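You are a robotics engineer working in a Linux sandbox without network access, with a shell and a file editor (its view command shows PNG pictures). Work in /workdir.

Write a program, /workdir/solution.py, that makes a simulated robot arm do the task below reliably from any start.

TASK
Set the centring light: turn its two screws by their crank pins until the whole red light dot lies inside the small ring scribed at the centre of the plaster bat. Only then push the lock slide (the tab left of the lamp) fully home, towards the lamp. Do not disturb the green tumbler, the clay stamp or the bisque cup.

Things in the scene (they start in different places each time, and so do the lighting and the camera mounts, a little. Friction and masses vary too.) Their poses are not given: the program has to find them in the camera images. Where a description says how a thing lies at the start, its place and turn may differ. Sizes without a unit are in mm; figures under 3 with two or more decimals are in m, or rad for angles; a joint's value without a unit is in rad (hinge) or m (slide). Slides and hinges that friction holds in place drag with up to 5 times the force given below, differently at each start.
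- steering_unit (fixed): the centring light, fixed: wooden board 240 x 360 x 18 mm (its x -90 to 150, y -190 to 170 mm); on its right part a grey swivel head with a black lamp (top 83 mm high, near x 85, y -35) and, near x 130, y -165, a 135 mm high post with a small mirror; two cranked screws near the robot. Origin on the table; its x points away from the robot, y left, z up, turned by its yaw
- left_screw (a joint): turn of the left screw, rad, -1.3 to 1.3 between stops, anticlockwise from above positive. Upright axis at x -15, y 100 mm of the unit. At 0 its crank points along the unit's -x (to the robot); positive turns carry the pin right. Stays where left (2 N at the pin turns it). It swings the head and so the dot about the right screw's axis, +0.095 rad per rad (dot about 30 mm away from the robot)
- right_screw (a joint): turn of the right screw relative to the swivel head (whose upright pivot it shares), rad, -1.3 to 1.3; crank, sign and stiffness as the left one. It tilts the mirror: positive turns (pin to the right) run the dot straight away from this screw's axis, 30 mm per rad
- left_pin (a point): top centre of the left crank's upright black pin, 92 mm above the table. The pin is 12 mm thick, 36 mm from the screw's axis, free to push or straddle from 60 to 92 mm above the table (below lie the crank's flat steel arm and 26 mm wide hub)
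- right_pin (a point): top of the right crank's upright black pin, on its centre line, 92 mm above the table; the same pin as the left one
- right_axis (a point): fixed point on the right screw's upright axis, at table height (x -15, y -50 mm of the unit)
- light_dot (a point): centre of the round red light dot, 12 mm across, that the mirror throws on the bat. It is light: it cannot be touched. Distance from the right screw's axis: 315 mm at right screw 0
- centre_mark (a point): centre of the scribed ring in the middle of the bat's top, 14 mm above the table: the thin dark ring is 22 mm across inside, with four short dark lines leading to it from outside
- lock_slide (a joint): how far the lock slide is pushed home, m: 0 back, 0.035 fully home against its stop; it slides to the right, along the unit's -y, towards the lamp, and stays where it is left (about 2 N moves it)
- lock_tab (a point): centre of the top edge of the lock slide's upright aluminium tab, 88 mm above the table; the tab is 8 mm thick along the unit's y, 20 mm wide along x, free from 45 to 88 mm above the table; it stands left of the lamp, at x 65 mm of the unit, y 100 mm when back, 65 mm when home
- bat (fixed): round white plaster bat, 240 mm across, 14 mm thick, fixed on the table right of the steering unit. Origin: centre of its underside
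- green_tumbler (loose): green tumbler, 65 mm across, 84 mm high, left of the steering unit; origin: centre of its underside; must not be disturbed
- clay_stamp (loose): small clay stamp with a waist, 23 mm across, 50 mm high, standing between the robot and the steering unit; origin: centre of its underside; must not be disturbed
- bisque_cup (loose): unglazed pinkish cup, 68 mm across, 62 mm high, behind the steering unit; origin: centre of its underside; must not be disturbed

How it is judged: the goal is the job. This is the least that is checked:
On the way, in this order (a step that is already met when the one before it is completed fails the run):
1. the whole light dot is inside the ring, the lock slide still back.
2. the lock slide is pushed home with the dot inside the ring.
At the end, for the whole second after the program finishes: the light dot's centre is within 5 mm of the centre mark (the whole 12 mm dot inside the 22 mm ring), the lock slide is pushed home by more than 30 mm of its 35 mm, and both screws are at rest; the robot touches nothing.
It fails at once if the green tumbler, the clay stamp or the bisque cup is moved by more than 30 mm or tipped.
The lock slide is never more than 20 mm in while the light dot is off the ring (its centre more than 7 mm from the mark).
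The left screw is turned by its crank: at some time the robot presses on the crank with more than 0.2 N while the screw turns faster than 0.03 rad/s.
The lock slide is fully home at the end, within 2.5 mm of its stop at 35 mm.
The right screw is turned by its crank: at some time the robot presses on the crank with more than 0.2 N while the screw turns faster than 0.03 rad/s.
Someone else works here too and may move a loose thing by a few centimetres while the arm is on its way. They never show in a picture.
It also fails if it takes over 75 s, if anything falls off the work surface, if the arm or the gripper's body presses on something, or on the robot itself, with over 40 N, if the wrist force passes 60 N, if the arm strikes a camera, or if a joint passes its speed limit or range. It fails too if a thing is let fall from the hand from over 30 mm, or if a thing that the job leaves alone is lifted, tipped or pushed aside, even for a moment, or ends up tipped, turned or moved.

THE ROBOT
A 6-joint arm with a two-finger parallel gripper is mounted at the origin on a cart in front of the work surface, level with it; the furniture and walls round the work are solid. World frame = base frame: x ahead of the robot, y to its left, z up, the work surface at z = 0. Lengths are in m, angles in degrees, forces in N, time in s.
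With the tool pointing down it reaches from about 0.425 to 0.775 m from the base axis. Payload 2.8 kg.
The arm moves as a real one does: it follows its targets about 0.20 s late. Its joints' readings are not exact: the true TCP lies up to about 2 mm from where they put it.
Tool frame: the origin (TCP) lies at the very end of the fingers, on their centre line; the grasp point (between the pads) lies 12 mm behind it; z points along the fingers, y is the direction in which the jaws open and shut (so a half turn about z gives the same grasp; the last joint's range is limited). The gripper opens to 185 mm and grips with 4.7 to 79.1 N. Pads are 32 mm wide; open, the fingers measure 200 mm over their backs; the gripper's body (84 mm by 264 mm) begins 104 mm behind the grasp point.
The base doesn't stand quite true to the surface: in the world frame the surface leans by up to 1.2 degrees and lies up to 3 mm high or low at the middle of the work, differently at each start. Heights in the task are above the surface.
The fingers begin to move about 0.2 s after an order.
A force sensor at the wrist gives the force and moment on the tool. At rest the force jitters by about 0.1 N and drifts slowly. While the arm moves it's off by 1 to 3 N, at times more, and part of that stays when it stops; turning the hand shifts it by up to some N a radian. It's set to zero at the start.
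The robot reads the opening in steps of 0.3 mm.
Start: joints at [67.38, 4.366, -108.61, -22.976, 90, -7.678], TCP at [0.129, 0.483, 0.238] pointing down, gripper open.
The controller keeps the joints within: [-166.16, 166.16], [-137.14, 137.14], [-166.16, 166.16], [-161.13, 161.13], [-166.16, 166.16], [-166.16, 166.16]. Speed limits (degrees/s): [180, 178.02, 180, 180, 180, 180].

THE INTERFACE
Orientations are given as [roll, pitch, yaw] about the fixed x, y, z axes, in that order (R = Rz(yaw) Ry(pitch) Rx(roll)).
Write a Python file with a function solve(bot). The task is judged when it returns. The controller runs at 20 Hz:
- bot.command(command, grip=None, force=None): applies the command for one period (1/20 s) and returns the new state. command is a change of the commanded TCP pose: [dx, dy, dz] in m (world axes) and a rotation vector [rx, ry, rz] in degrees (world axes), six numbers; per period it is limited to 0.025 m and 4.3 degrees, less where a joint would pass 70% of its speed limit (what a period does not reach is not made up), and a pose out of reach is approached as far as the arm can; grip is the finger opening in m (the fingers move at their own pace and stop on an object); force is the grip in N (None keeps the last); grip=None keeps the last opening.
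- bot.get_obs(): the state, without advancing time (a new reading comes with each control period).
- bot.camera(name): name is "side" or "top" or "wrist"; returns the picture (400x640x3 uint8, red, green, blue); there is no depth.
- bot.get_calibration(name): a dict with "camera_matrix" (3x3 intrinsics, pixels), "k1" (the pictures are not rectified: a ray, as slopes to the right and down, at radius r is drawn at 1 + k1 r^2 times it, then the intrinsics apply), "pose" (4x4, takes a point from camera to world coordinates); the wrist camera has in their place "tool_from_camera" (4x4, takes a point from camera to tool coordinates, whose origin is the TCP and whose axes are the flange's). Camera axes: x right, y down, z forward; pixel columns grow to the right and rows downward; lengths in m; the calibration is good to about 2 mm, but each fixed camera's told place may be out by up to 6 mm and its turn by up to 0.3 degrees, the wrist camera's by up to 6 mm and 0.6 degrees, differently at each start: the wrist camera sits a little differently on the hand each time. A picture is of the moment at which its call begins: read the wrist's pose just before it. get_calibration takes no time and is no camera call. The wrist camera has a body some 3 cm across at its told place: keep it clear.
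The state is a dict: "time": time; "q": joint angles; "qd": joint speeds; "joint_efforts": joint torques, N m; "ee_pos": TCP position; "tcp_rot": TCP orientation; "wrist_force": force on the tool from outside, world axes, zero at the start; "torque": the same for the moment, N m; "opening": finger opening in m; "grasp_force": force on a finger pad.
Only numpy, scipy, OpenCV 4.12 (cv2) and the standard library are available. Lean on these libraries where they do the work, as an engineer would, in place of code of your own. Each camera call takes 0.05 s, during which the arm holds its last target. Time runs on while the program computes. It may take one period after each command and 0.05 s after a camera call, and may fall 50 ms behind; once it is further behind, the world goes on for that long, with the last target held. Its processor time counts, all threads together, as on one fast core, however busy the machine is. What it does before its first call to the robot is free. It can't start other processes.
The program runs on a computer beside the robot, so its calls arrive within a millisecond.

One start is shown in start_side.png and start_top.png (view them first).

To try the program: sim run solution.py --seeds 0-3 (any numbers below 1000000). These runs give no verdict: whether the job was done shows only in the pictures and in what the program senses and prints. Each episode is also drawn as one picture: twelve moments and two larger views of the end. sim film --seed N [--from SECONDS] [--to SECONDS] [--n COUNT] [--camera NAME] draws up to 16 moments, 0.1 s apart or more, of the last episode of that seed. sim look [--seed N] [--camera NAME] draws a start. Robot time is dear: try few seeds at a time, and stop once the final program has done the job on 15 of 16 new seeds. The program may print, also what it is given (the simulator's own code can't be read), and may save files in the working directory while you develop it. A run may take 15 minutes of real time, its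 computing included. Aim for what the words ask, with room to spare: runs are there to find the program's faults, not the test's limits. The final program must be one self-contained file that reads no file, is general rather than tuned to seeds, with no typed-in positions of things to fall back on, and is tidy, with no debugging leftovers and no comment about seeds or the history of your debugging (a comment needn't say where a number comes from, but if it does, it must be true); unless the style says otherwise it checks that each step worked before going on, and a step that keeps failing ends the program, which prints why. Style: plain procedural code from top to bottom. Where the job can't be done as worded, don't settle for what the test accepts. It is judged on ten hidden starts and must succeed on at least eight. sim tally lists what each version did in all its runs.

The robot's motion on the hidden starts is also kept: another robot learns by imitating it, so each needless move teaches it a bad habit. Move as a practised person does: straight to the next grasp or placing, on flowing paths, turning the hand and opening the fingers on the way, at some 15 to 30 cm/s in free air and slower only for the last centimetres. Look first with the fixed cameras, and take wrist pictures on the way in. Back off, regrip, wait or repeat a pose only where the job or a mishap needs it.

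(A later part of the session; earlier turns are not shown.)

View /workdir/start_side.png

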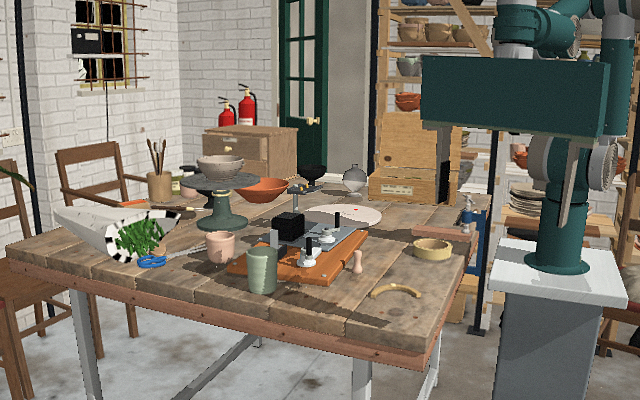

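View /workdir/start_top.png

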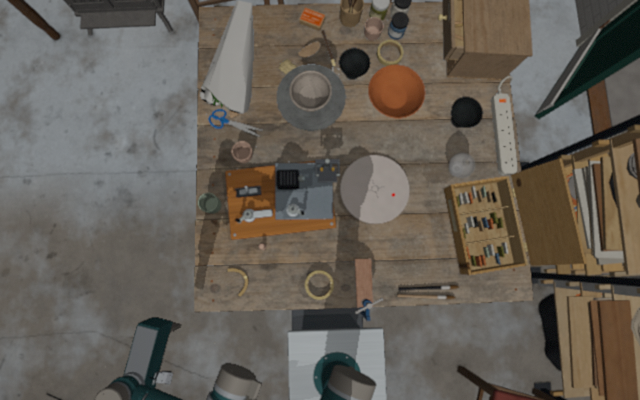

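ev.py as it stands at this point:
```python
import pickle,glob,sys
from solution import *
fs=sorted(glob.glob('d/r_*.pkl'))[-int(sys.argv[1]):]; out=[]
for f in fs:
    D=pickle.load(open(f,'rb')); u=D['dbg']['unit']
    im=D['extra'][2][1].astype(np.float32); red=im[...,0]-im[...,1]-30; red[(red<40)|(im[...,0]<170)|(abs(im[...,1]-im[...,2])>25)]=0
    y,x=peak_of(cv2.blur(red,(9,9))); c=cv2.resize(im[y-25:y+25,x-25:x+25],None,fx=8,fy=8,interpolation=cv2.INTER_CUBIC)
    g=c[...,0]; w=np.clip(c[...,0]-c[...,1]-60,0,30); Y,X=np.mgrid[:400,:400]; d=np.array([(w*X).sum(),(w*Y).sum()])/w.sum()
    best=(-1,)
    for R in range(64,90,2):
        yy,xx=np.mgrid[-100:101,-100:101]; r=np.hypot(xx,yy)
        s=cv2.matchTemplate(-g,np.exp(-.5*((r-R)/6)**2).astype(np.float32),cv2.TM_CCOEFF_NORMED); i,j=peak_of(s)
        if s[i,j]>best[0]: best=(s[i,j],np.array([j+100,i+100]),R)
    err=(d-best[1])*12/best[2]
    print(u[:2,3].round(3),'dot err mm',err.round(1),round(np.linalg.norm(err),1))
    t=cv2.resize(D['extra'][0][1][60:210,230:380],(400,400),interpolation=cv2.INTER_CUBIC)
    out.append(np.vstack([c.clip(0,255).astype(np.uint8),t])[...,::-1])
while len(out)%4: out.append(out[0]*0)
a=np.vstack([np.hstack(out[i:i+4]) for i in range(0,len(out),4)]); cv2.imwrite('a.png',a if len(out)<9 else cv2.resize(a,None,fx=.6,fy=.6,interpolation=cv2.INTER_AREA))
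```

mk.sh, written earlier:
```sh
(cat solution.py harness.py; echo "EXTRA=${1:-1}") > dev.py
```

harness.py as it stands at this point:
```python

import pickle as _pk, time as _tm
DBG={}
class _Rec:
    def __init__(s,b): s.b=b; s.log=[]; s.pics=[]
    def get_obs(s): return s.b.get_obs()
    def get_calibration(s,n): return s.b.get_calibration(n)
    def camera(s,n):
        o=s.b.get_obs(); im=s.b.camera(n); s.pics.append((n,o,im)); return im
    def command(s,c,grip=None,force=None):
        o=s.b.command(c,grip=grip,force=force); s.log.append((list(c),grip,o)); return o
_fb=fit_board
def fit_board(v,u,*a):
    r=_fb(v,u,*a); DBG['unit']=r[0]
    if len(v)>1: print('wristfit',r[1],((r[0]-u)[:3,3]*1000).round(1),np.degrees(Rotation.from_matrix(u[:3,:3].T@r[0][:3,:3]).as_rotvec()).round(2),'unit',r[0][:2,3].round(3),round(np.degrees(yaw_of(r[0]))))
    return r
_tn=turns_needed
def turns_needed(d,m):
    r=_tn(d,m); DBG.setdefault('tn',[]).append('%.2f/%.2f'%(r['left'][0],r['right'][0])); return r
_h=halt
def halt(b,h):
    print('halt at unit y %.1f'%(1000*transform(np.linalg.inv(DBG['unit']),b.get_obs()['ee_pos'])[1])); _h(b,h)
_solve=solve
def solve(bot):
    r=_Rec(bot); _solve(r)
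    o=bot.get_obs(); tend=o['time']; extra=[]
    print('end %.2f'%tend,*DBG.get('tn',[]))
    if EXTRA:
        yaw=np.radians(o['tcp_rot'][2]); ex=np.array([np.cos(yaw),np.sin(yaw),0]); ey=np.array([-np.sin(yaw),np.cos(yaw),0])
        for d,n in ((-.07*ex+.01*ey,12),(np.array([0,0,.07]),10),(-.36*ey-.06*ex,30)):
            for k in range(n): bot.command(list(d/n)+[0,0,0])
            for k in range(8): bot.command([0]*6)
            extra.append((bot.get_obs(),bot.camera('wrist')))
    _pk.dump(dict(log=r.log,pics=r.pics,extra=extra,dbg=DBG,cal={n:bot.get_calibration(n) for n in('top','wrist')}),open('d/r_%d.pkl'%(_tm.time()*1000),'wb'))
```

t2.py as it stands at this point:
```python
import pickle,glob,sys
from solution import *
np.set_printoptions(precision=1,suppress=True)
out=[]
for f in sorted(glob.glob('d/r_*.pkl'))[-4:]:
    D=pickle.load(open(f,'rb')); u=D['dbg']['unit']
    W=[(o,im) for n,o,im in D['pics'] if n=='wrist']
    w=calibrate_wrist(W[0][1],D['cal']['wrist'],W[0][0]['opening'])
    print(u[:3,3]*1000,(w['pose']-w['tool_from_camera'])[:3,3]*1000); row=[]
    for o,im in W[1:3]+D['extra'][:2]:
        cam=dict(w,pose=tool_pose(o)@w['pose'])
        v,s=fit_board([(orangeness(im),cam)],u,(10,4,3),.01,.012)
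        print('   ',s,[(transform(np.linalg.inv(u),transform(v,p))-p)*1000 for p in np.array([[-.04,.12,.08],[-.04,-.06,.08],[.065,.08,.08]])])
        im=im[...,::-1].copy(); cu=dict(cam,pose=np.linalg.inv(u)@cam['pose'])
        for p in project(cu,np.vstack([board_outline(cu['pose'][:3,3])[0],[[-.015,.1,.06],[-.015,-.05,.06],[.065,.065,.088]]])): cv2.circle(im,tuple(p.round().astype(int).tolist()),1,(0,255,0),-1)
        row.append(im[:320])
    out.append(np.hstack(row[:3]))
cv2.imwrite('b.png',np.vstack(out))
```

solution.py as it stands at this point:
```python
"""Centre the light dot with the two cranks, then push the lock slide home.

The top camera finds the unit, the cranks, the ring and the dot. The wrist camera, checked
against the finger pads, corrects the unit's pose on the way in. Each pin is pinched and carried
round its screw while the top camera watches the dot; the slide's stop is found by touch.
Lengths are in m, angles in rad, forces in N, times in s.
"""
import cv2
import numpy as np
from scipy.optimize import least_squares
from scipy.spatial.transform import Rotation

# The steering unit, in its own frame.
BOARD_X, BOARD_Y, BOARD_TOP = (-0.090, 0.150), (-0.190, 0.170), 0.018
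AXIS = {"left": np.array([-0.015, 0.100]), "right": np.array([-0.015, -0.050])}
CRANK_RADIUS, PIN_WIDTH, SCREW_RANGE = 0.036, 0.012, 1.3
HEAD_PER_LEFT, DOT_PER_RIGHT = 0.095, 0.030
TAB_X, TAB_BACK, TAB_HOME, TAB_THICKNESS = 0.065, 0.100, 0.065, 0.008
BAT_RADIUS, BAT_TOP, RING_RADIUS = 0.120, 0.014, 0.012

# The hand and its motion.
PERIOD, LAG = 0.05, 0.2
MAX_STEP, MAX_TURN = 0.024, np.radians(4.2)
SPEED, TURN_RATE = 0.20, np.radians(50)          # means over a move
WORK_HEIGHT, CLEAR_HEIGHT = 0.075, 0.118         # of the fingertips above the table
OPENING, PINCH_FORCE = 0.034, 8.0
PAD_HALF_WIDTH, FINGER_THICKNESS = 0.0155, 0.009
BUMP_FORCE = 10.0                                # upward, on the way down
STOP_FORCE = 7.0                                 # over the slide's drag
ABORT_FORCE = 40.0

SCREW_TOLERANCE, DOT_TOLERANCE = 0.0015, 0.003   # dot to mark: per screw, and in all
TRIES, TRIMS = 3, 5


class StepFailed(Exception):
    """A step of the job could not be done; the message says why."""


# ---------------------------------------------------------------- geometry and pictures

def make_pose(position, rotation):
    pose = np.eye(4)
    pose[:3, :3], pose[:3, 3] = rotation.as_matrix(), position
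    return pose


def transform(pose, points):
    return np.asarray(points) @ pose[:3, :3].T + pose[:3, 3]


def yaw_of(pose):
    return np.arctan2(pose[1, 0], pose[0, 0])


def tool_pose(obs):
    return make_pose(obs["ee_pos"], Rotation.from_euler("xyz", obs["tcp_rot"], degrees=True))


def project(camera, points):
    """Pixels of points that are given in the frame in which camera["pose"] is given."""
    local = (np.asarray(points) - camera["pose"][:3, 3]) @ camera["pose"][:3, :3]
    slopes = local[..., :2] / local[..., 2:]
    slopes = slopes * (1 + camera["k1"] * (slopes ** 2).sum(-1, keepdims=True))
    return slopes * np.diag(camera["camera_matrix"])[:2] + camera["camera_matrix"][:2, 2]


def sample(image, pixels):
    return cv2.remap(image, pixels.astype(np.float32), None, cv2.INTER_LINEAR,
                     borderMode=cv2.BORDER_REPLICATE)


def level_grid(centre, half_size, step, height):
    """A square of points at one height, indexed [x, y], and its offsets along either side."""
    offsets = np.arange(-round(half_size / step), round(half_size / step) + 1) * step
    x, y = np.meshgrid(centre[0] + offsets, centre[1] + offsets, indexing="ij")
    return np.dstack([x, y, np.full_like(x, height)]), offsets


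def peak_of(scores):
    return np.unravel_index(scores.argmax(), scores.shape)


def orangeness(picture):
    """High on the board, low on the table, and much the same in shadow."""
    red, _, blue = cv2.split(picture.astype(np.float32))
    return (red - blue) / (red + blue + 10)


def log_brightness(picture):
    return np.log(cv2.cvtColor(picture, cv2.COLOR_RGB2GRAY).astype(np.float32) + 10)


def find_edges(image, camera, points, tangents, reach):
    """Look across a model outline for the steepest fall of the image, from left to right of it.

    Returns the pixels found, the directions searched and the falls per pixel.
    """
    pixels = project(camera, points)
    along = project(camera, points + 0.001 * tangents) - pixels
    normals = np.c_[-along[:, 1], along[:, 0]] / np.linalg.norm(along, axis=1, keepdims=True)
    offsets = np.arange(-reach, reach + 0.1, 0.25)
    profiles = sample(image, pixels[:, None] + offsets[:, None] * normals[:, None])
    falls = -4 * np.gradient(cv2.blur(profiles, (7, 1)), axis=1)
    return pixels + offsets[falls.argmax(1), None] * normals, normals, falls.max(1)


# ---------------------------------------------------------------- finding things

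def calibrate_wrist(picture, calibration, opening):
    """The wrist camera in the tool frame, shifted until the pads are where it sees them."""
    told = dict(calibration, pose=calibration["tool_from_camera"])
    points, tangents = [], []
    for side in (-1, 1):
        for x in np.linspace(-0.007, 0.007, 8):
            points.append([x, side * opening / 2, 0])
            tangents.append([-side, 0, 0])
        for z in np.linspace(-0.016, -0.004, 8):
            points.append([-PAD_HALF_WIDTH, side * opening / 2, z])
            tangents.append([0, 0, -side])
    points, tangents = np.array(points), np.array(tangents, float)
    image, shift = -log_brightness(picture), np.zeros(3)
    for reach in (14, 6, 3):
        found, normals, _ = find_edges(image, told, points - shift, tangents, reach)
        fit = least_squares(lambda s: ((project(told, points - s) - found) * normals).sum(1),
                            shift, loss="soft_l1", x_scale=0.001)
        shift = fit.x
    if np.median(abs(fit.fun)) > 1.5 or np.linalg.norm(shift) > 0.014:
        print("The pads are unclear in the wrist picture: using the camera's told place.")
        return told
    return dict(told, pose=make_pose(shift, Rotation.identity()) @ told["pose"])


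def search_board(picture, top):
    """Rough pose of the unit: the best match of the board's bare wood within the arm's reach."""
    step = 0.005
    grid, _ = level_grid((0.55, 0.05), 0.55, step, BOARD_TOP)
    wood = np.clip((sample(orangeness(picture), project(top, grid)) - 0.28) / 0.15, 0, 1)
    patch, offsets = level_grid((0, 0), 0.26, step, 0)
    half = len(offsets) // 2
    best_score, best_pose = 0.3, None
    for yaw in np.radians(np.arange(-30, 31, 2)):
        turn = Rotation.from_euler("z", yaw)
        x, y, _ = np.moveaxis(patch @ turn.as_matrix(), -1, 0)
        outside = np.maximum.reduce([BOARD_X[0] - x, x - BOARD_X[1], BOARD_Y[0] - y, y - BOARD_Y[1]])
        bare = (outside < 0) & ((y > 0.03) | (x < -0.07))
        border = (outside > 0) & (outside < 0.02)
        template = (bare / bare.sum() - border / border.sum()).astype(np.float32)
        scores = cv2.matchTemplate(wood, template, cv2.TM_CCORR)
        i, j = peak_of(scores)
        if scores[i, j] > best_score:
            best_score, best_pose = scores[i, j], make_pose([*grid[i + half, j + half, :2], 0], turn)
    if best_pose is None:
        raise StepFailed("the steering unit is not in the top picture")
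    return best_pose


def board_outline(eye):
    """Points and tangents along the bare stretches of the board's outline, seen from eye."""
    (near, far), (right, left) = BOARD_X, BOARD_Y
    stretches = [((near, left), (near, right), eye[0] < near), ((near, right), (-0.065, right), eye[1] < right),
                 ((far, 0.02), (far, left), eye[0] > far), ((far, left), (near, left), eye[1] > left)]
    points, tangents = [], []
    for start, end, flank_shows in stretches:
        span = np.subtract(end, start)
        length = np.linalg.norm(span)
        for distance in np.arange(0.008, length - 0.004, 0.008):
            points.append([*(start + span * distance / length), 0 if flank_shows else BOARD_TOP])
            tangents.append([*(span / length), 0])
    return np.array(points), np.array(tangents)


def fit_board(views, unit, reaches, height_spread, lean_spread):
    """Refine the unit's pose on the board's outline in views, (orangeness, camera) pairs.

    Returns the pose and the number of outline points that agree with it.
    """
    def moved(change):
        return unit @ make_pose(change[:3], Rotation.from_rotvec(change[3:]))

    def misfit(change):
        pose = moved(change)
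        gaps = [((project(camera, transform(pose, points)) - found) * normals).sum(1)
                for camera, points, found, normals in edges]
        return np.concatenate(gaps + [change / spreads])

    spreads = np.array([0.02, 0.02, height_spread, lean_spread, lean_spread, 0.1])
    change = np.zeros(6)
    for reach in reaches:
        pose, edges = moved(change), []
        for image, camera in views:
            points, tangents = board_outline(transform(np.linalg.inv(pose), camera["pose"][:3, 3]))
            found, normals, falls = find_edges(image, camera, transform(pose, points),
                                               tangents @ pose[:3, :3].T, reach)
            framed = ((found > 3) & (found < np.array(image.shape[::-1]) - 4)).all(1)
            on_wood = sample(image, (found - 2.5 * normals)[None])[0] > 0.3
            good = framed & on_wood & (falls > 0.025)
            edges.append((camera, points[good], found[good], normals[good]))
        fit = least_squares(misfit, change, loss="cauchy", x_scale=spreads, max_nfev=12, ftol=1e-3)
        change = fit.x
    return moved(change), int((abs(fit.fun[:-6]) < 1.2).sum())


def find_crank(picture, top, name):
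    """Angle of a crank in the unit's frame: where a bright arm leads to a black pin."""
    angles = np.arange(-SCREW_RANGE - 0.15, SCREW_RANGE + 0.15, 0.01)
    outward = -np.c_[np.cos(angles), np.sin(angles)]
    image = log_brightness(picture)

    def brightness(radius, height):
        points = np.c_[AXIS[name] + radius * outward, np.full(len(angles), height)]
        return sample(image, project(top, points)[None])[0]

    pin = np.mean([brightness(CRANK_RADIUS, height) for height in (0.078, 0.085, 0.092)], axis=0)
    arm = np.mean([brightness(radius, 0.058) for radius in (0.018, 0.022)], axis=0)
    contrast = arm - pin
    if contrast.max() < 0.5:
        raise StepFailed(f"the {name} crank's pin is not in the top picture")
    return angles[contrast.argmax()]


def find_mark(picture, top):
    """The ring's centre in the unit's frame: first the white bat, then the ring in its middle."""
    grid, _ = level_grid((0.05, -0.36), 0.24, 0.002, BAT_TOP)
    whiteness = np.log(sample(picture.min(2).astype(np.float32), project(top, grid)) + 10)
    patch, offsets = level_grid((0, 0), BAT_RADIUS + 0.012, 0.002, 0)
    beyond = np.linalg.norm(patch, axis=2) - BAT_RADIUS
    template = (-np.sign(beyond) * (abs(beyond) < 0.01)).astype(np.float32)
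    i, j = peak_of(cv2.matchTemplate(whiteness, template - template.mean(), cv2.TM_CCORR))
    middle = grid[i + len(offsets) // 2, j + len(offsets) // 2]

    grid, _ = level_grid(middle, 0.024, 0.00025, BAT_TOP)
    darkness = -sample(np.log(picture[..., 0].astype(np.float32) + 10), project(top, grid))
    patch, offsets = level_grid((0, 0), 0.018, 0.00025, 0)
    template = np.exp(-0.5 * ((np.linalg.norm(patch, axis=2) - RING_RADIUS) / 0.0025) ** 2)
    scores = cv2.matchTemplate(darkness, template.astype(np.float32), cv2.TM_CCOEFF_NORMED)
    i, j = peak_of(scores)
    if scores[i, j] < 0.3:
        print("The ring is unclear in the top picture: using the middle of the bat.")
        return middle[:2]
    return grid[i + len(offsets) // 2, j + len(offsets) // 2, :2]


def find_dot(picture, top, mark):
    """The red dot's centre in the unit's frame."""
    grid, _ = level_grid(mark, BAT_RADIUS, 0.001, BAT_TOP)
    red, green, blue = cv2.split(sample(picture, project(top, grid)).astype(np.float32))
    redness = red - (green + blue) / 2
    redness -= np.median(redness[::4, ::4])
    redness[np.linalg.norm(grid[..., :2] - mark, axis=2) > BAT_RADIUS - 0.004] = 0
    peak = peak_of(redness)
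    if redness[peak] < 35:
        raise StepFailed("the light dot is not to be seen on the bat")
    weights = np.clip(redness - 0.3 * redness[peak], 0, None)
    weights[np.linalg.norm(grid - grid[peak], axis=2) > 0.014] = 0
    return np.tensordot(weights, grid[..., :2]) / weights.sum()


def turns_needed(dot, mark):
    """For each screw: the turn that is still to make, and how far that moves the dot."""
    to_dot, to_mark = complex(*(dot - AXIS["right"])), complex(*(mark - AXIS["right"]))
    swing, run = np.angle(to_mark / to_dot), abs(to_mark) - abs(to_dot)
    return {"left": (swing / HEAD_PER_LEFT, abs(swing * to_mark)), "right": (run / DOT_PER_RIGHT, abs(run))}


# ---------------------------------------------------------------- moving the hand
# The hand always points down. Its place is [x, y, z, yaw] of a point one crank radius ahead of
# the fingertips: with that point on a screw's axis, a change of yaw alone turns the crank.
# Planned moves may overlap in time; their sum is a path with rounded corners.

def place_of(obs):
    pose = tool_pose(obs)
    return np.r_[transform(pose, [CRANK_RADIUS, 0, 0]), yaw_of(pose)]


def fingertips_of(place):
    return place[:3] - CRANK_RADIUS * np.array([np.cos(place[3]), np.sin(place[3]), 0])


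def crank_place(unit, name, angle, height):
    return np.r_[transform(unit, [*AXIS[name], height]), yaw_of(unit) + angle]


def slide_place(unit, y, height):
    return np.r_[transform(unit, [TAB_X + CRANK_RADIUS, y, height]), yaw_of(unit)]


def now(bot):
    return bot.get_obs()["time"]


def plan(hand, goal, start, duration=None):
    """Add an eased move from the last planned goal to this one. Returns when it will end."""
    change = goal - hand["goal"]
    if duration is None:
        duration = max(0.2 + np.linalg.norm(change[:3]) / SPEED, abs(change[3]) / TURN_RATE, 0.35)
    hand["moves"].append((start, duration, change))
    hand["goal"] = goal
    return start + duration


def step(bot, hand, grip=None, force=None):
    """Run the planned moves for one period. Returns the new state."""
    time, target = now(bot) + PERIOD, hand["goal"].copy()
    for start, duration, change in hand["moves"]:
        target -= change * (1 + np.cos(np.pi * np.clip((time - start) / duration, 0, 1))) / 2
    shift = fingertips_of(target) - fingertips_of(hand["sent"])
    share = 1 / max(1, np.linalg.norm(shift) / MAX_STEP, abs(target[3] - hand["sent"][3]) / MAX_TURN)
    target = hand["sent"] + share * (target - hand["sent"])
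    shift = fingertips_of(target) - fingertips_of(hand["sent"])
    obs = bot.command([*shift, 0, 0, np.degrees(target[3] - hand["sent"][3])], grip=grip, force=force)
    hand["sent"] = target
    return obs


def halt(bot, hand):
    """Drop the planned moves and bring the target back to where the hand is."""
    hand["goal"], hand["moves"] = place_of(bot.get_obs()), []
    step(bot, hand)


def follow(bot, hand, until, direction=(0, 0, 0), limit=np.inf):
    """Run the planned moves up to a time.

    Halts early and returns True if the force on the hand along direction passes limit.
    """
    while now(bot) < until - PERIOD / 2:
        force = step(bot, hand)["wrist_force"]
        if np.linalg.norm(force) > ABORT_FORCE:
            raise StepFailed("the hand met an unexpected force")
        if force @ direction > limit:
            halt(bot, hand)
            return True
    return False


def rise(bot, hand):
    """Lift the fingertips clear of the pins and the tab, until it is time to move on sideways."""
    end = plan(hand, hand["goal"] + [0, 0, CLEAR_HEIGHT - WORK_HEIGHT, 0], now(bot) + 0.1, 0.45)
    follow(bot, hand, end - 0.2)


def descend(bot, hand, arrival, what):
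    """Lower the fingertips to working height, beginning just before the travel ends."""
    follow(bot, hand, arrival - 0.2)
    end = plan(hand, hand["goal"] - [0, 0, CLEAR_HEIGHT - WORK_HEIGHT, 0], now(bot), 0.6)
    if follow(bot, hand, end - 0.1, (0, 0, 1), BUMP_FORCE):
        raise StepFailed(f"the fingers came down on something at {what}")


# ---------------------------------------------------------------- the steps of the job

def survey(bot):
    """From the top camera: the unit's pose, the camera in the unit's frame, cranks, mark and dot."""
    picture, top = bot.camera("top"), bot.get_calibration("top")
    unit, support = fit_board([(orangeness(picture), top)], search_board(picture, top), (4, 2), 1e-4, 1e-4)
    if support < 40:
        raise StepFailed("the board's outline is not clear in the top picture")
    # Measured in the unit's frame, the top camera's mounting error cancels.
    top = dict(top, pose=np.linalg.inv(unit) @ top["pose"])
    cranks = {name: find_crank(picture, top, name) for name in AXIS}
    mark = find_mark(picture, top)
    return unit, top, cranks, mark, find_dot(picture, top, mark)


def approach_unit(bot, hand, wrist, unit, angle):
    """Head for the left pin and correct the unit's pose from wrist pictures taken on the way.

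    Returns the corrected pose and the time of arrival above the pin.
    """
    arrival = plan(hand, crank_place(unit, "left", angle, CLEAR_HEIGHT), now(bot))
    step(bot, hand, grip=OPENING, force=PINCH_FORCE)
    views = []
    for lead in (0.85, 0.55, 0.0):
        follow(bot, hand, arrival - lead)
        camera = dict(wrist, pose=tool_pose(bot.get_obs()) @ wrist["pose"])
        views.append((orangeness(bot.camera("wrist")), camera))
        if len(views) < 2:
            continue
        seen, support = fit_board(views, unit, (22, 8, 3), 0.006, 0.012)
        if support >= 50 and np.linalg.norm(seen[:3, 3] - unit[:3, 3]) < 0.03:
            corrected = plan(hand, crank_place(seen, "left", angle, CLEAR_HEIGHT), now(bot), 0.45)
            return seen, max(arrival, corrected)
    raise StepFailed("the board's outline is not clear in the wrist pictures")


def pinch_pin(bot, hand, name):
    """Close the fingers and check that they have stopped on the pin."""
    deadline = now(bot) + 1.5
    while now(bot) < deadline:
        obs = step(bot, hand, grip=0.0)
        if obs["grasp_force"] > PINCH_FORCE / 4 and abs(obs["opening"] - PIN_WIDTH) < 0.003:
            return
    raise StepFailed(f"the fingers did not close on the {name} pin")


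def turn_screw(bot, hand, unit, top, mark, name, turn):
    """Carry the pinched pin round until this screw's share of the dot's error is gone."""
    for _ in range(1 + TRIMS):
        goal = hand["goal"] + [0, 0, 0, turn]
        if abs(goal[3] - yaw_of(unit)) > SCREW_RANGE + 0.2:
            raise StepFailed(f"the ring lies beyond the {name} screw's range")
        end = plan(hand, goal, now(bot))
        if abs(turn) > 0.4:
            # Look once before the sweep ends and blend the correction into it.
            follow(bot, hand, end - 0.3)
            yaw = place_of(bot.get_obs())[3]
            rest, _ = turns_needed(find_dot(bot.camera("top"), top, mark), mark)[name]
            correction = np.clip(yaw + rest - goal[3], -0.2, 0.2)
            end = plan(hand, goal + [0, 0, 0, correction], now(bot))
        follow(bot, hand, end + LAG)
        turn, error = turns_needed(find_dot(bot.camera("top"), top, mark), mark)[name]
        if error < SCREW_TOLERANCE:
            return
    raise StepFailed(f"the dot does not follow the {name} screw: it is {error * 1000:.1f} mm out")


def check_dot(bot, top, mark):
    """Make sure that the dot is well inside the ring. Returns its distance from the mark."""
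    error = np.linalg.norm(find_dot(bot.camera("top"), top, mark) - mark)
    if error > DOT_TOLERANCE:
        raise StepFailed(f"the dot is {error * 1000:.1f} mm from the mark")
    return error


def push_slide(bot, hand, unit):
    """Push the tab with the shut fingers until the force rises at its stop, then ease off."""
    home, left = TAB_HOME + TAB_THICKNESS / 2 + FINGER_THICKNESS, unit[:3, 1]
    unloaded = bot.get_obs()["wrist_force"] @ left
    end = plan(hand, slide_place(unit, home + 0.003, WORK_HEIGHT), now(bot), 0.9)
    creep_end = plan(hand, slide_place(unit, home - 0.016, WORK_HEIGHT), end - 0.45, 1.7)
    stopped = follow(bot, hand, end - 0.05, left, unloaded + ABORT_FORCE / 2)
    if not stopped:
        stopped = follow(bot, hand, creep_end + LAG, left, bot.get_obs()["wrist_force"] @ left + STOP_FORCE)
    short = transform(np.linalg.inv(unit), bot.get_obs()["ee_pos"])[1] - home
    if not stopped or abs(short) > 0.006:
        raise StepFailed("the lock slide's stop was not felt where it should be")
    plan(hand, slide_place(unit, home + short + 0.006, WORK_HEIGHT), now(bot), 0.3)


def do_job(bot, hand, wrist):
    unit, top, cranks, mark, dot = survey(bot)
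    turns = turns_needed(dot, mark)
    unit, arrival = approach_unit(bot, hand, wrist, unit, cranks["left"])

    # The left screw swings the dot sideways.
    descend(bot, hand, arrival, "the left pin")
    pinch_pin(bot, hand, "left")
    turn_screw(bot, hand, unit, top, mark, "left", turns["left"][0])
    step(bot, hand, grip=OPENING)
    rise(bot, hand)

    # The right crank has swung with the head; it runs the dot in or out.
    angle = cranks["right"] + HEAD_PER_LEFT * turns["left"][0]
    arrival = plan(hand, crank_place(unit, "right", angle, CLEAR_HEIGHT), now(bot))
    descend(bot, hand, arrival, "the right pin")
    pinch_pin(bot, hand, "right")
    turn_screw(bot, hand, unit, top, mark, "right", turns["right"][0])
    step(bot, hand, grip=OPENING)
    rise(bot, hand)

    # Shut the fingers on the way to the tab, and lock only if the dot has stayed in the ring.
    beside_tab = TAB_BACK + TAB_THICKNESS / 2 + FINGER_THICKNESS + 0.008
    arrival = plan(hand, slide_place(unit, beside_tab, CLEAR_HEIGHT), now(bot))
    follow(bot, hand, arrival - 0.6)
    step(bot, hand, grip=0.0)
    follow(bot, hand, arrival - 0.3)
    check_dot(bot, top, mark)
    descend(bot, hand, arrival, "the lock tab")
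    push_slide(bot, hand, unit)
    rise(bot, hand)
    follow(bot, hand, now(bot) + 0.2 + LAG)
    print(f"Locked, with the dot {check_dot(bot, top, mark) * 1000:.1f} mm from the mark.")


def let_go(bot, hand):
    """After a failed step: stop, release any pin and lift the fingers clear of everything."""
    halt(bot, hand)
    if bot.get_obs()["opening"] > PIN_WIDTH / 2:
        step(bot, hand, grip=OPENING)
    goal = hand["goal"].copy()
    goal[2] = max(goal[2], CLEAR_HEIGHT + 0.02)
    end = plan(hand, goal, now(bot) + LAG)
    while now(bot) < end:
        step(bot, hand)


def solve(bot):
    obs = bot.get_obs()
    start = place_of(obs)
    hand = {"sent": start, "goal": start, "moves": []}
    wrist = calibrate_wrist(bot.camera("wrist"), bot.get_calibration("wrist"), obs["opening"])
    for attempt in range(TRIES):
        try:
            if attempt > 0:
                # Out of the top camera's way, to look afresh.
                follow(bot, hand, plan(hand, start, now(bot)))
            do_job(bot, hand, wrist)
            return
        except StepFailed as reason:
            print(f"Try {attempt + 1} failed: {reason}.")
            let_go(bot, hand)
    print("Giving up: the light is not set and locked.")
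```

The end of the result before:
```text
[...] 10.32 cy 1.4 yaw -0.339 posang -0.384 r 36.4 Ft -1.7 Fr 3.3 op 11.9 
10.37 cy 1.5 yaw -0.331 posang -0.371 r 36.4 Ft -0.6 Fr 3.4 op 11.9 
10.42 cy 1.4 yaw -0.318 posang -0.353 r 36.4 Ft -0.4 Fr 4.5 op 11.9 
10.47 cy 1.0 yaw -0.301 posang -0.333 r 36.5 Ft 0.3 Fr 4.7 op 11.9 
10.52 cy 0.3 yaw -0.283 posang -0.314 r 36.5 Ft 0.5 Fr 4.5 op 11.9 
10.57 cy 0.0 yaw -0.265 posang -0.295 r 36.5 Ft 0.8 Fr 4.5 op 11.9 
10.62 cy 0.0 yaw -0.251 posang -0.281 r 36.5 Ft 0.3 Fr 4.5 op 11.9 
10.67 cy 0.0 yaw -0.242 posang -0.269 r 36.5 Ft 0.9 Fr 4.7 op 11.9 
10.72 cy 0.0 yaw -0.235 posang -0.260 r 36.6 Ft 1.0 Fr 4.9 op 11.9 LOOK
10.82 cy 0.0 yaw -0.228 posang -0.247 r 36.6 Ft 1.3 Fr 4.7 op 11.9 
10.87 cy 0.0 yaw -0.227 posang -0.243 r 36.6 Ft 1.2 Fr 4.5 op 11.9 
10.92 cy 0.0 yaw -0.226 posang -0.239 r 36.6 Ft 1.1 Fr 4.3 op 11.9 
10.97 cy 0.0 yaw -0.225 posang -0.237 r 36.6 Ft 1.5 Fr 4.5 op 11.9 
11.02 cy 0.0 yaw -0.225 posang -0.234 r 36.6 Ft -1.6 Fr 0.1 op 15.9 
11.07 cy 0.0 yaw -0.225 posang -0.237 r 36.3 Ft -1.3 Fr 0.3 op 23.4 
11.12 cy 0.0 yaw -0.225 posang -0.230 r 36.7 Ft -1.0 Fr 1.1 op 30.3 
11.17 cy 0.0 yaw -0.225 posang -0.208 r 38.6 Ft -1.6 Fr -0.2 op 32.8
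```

```bash
cd /workdir; python3 - <<'E'
s=open('solution.py').read()
def rep(a,b):
    global s
    assert a in s,a
    s=s.replace(a,b)
def between(a,b,new):
    global s
    i=s.index(a); j=s.index(b,i); s=s[:i]+new+s[j:]
rep("WORK_HEIGHT, CLEAR_HEIGHT = 0.075, 0.118         # of the fingertips above the table","WORK_HEIGHT, CLEAR_HEIGHT = 0.075, 0.118         # of the fingertips above the table\nVIEW_HEIGHT = 0.175                              # the wrist camera sees across the board")
rep("0.0155, 0.009","0.0155, 0.0075")
rep("0.0015, 0.003 ","0.0025, 0.004 ")
rep("TRIES, TRIMS = 3, 5","TRIES = 3")
between("def descend(","# ---------------------------------------------------------------- the steps",'''def descend(bot, hand, height, what):
    """Lower the fingertips from a height to working height, stopping if they land on something."""
    drop = height - WORK_HEIGHT
    end = plan(hand, hand["goal"] - [0, 0, drop, 0], now(bot), 0.35 + drop / 0.17)
    if follow(bot, hand, end - 0.1, (0, 0, 1), BUMP_FORCE):
        raise StepFailed(f"the fingers came down on something at {what}")


''')
rep("def fit_board(views, unit, reaches, height_spread, lean_spread):","def fit_board(picture, camera, unit, reaches, height_spread, lean_spread):")
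between('    """Refine the unit\'s pose on','def find_crank','''    """Refine the unit's pose on the board's outline, within the given spreads of height and lean.

    Returns the pose and the number of outline points that agree with it.
    """
    def moved(change):
        return unit @ make_pose(change[:3], Rotation.from_rotvec(change[3:]))

    def misfit(change, points, found, normals):
        gaps = ((project(camera, transform(moved(change), points)) - found) * normals).sum(1)
        return np.r_[gaps, change / spreads]

    image, change = orangeness(picture), np.zeros(6)
    spreads = np.array([0.02, 0.02, height_spread, lean_spread, lean_spread, 0.1])
    points, tangents = board_outline(transform(np.linalg.inv(unit), camera["pose"][:3, 3]))
    for reach in reaches:
        pose = moved(change)
        found, normals, falls = find_edges(image, camera, transform(pose, points), tangents @ pose[:3, :3].T, reach)
        framed = ((found > 3) & (found < np.array(image.shape[::-1]) - 4)).all(1)
        on_wood = sample(image, (found - 2.5 * normals)[None])[0] > 0.3
        good = framed & on_wood & (falls > 0.025)
        fit = least_squares(misfit, change, args=(points[good], found[good], normals[good]),
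                            loss="cauchy", x_scale=spreads, max_nfev=15, ftol=1e-3)
        change = fit.x
    return moved(change), int((abs(fit.fun[:-6]) < 1.2).sum())


''')
rep("fit_board([(orangeness(picture), top)], search","fit_board(picture, top, search")
between("def approach_unit","def pinch_pin",'''def approach_unit(bot, hand, wrist, unit, angle):
    """Head for a place above the left pin. Returns the unit's pose, corrected by the wrist camera."""
    arrival = plan(hand, crank_place(unit, "left", angle, VIEW_HEIGHT), now(bot))
    step(bot, hand, grip=OPENING, force=PINCH_FORCE)
    for time in (arrival - 0.3, arrival + LAG):
        follow(bot, hand, time)
        camera = dict(wrist, pose=tool_pose(bot.get_obs()) @ wrist["pose"])
        seen, support = fit_board(bot.camera("wrist"), camera, unit, (20, 8, 3), 0.005, 0.01)
        if support >= 35 and np.linalg.norm(seen[:3, 3] - unit[:3, 3]) < 0.03:
            plan(hand, crank_place(seen, "left", angle, VIEW_HEIGHT), now(bot), 0.5)
            return seen
    raise StepFailed("the board's outline is not clear in the wrist pictures")


''')
between("def turn_screw","def check_dot",'''def pin_angle(obs, unit, name):
    """Angle of the fingertips about a screw's axis, counted as the crank's is."""
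    x, y = AXIS[name] - transform(np.linalg.inv(unit), obs["ee_pos"])[:2]
    return np.arctan2(y, x)


def carry_pin(bot, hand, unit, top, mark, name, turn):
    """Sweep the pinched pin round its screw. Returns when it is time to order the fingers open.

    The arm gives a little under load, so the end of the sweep is steered by where the fingertips
    really are, and the angle to reach is renewed twice from the dot.
    """
    obs = bot.get_obs()
    wanted, looks = pin_angle(obs, unit, name) + turn, [0.15, 0.45]
    deadline = plan(hand, hand["goal"] + [0, 0, 0, turn], now(bot)) + 3
    while now(bot) < deadline:
        if abs(wanted) > SCREW_RANGE + 0.2:
            raise StepFailed(f"the ring lies beyond the {name} screw's range")
        before = pin_angle(bot.get_obs(), unit, name)
        follow(bot, hand, now(bot) + PERIOD)
        obs = bot.get_obs()
        angle = pin_angle(obs, unit, name)
        coast = (angle - before) * LAG / PERIOD
        if looks and np.sign(turn) * (wanted - angle) < looks[-1]:
            looks.pop()
            wanted = angle + turns_needed(find_dot(bot.camera("top"), top, mark), mark)[name][0]
        elif np.sign(turn) * (wanted - angle - coast) < 0.01:
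            return
        if len(looks) < 2:
            plan(hand, np.r_[hand["goal"][:3], place_of(obs)[3] + wanted - angle], now(bot), 0.3)
    raise StepFailed(f"the {name} screw does not turn as it should")


def set_screw(bot, hand, unit, top, mark, name, turn, height):
    """From a height above its pin, turn a screw until its share of the dot's error is gone.

    Returns the dot's place, with the hand on its way up.
    """
    for _ in range(TRIES):
        descend(bot, hand, height, f"the {name} pin")
        pinch_pin(bot, hand, name)
        carry_pin(bot, hand, unit, top, mark, name, turn)
        step(bot, hand, grip=OPENING)
        rise(bot, hand)
        dot = find_dot(bot.camera("top"), top, mark)
        turn, error = turns_needed(dot, mark)[name]
        if error < SCREW_TOLERANCE:
            return dot
        print(f"The {name} screw left the dot {error * 1000:.1f} mm out.")
        height = CLEAR_HEIGHT
    raise StepFailed(f"the dot does not follow the {name} screw")


''')
between("    turns = turns_needed(dot, mark)\n    unit, arr","    # Shut the fingers",'''
    # The left screw swings the dot sideways.
    left_turn, _ = turns_needed(dot, mark)["left"]
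    unit = approach_unit(bot, hand, wrist, unit, cranks["left"])
    dot = set_screw(bot, hand, unit, top, mark, "left", left_turn, VIEW_HEIGHT)

    # The right crank has swung with the head; it runs the dot in or out.
    right_turn, _ = turns_needed(dot, mark)["right"]
    angle = cranks["right"] + HEAD_PER_LEFT * left_turn
    arrival = plan(hand, crank_place(unit, "right", angle, CLEAR_HEIGHT), now(bot))
    follow(bot, hand, arrival - 0.2)
    set_screw(bot, hand, unit, top, mark, "right", right_turn, CLEAR_HEIGHT)

''')
rep('''    follow(bot, hand, arrival - 0.3)
    check_dot(bot, top, mark)
    descend(bot, hand, arrival,''','''    follow(bot, hand, arrival - 0.25)
    check_dot(bot, top, mark)
    descend(bot, hand, CLEAR_HEIGHT,''')
rep("    follow(bot, hand, end - 0.2)\n\n\ndef descend","    follow(bot, hand, end - 0.25)\n\n\ndef descend")
rep("FINGER_THICKNESS + 0.008","FINGER_THICKNESS + 0.009")
open('solution.py','w').write(s)
h=open('harness.py').read()
h=h.replace("def fit_board(v,u,*a):\n    r=_fb(v,u,*a)","def fit_board(p,c,u,*a):\n    r=_fb(p,c,u,*a)").replace("len(v)>1","'tool_from_camera' in c")
h=h.replace("        for d,n in (","""        if EXTRA==2:
            u=DBG['unit']; p=place_of(o); hd=dict(sent=p,goal=p,moves=[])
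            follow(bot,hd,plan(hd,slide_place(u,.065,.105),now(bot))+.3)
            f0=bot.get_obs()['wrist_force'][2]
            follow(bot,hd,plan(hd,slide_place(u,.065,.075),now(bot),3),(0,0,1),f0+4)
            follow(bot,hd,plan(hd,p,now(bot))+.3)
        for d,n in (""").replace("print('halt at unit y %.1f'%(1000*transform(np.linalg.inv(DBG['unit']),b.get_obs()['ee_pos'])[1]))","print('halt at',(1000*transform(np.linalg.inv(DBG['unit']),b.get_obs()['ee_pos'])).round(1))")
open('harness.py','w').write(h)
E
sh mk.sh 2; sim run dev.py --seeds 0-5 | grep -v drawn; python3 ev.py 6
sed -i 's/\[-4:\]/[-6:]/; s/fit_board(\[(orangeness(im),cam)\],/fit_board(im,cam,/; s/W\[1:3\]/W[1:2]/' t2.py; python3 t2.py
```

View /workdir/b.png

```text
seed 0: ran (22.46 s, 0.06 s of it while the program computed)
  peaks (forces smoothed over 0.04 s; joint_speed as a share of its limit): {'wrist_N': 22.52, 'joint_speed': 0.45}
  printed:
    wristfit 81 [-3.   1.6 -2.3] [0.55 0.05 0.29] unit [0.583 0.172] 2
    halt at [63.2 73.9 73.8]
    Locked, with the dot 0.7 mm from the mark.
    end 14.26 2.07/-1.45 0.38/-1.47 0.13/-1.46 -0.01/-1.45 -0.01/-1.45 -0.00/-0.37 0.01/-0.14 -0.01/0.02
    halt at [64.7 66.2 94.1]
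seed 1: ran (20.21 s, 0.06 s of it while the program computed)
  peaks (forces smoothed over 0.04 s; joint_speed as a share of its limit): {'wrist_N': 17.69, 'joint_speed': 0.44}
  printed:
    wristfit 83 [ 4.8 -4.8 -7.8] [ 0.06  0.4  -0.1 ] unit [0.585 0.136] 1
    halt at [64.9 75.3 75.5]
    Locked, with the dot 1.5 mm from the mark.
    end 12.16 1.00/-1.08 0.45/-1.09 0.01/-1.08 0.01/-1.08 0.01/-0.32 0.02/-0.05
    halt at [63.7 67.4 94.8]
seed 2: ran (21.32 s, 0.07 s of it while the program computed)
  peaks (forces smoothed over 0.04 s; joint_speed as a share of its limit): {'wrist_N': 21.7, 'joint_speed': 0.45}
  printed:
    wristfit 83 [-5.6 -2.8 -4.3] [ 0.11  0.1  -0.45] unit [0.52  0.196] 12
    halt at [63.7 77.  73.7]
    Locked, with the dot 1.2 mm from the mark.
    end 13.12 1.65/-1.46 0.46/-1.46 0.04/-1.46 0.04/-1.46 0.03/-0.45 0.03/-0.02
    halt at [65.  66.3 94.3]
seed 3: ran (21.37 s, 0.07 s of it while the program computed)
  peaks (forces smoothed over 0.04 s; joint_speed as a share of its limit): {'wrist_N': 24.03, 'joint_speed': 0.56}
  printed:
    wristfit 84 [ 1.5  8.2 -8. ] [ 0.36 -0.18 -0.34] unit [0.518 0.199] 0
    halt at [62.8 74.9 74. ]
    Locked, with the dot 1.0 mm from the mark.
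    end 13.17 1.10/-1.49 0.45/-1.50 0.02/-1.48 0.02/-1.48 0.03/-0.30 0.02/-0.03
    halt at [64.7 66.2 94.4]
seed 4: ran (20.95 s, 0.05 s of it while the program computed)
  peaks (forces smoothed over 0.04 s; joint_speed as a share of its limit): {'wrist_N': 21.27, 'joint_speed': 0.45}
  printed:
    wristfit 81 [ 5.9  0.8 -4.5] [-0.02  0.16  0.3 ] unit [0.566 0.1  ] 7
    halt at [64.9 74.8 75.6]
    Locked, with the dot 1.8 mm from the mark.
    end 12.85 1.38/-1.31 0.46/-1.31 0.06/-1.31 0.06/-1.31 0.06/-0.33 0.05/-0.03
    halt at [64.5 67.7 94.8]
seed 5: ran (20.4 s, 0.05 s of it while the program computed)
  peaks (forces smoothed over 0.04 s; joint_speed as a share of its limit): {'wrist_N': 16.2, 'joint_speed': 0.55}
  printed:
    wristfit 84 [ 0.3  2.4 -5. ] [ 0.25  0.2  -0.42] unit [0.593 0.152] -7
    halt at [64.7 75.7 75.8]
    Locked, with the dot 0.6 mm from the mark.
    end 12.30 0.80/-1.09 0.45/-1.09 0.01/-1.09 0.01/-1.09 0.01/-0.33 0.02/-0.15 0.02/0.00
    halt at [63.8 66.2 94.1]
6 run
[0.518 0.199] dot err mm [1.  0.5] 1.2
[0.585 0.136] dot err mm [2.  0.9] 2.3
[0.583 0.172] dot err mm [-1.  0.] 1.0
[0.52  0.196] dot err mm [ 1.3 -0.1] 1.3
[0.593 0.152] dot err mm [-0.4  0.4] 0.6
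[0.566 0.1  ] dot err mm [1.6 1.7] 2.3
[518.4 198.6  -8. ] [-0.2  0.5  5.1]
    85 [array([-0.4, -0.3, -0.6]), array([-0.6, -0.3, -1.6]), array([-0.5, -0.3, -0.3])]
    81 [array([-2.1, -1.4, -1.3]), array([-2. , -1.4, -1.8]), array([-2.1, -1.4, -0.8])]
    83 [array([-2. , -0.6, -2.6]), array([-2.1, -0.6, -2.6]), array([-2. , -0.6, -2. ])]
[584.5 136.3  -7.8] [2.4 4.7 2.9]
    83 [array([ 0.3, -0.1,  0.4]), array([ 0.2, -0.1,  0.2]), array([ 0.2, -0.1,  0. ])]
    82 [array([ 0.6, -1.2,  1.7]), array([ 0.8, -1.2,  2.1]), array([ 0.6, -1.1,  0. ])]
    84 [array([ 0.4, -0.7,  0.8]), array([ 0.4, -0.7,  1.9]), array([ 0.4, -0.7, -0.2])]
[582.9 171.8  -2.3] [ 3.2 -0.8  4.1]
    81 [array([-0. , -0.3, -0. ]), array([-0.2, -0.3, -0.9]), array([-0.1, -0.4, -0.2])]
    83 [array([-1.9, -1.9,  0. ]), array([-1.9, -1.9, -1.2]), array([-1.9, -1.9, -0.6])]
    85 [array([-2. , -1.1, -0.9]), array([-2. , -1.1, -1.7]), array([-2. , -1.1, -1.2])]
[519.9 196.1  -4.3] [ 3.8 -0.7  1.1]
    83 [array([ 0.1, -0.2,  0.1]), array([ 0. , -0.2, -0.4]), array([ 0.1, -0.2, -0.1])]
    82 [array([-0.5, -0.2, -0.2]), array([ 0.1, -0.2, -0.8]), array([-0.4,  0.2, -0.1])]
    86 [array([-0.1, -0.2, -0.9]), array([ 0.5, -0.2, -1. ]), array([ 0.1,  0.2, -0.8])]
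[592.8 151.8  -5. ] [-4.9 -1.   0. ]
    84 [array([ 0.1, -0.4,  0.3]), array([ 0.1, -0.4, -0.8]), array([ 0.1, -0.4, -0.1])]
    68 [array([-1.3,  1. , -2.7]), array([-2.3,  1. , -1.3]), array([-1.5,  0.4, -0.9])]
    84 [array([-0.2, -1.1, -0.5]), array([-0.2, -1.1, -1.8]), array([-0.2, -1.1, -0.9])]
[565.7 100.3  -4.5] [-1.4  0.3 -2.4]
    81 [array([ 0.2,  0. , -0. ]), array([ 0.1,  0. , -0. ]), array([ 0.2,  0. , -0.2])]
    69 [array([-0.1, -1.6,  1.7]), array([ 0.2, -1.6,  2.1]), array([-0.1, -1.4,  0.5])]
    84 [array([-0.5, -1.5,  1.5]), array([-0.3, -1.5,  1.9]), array([-0.5, -1.4,  0.7])]
```

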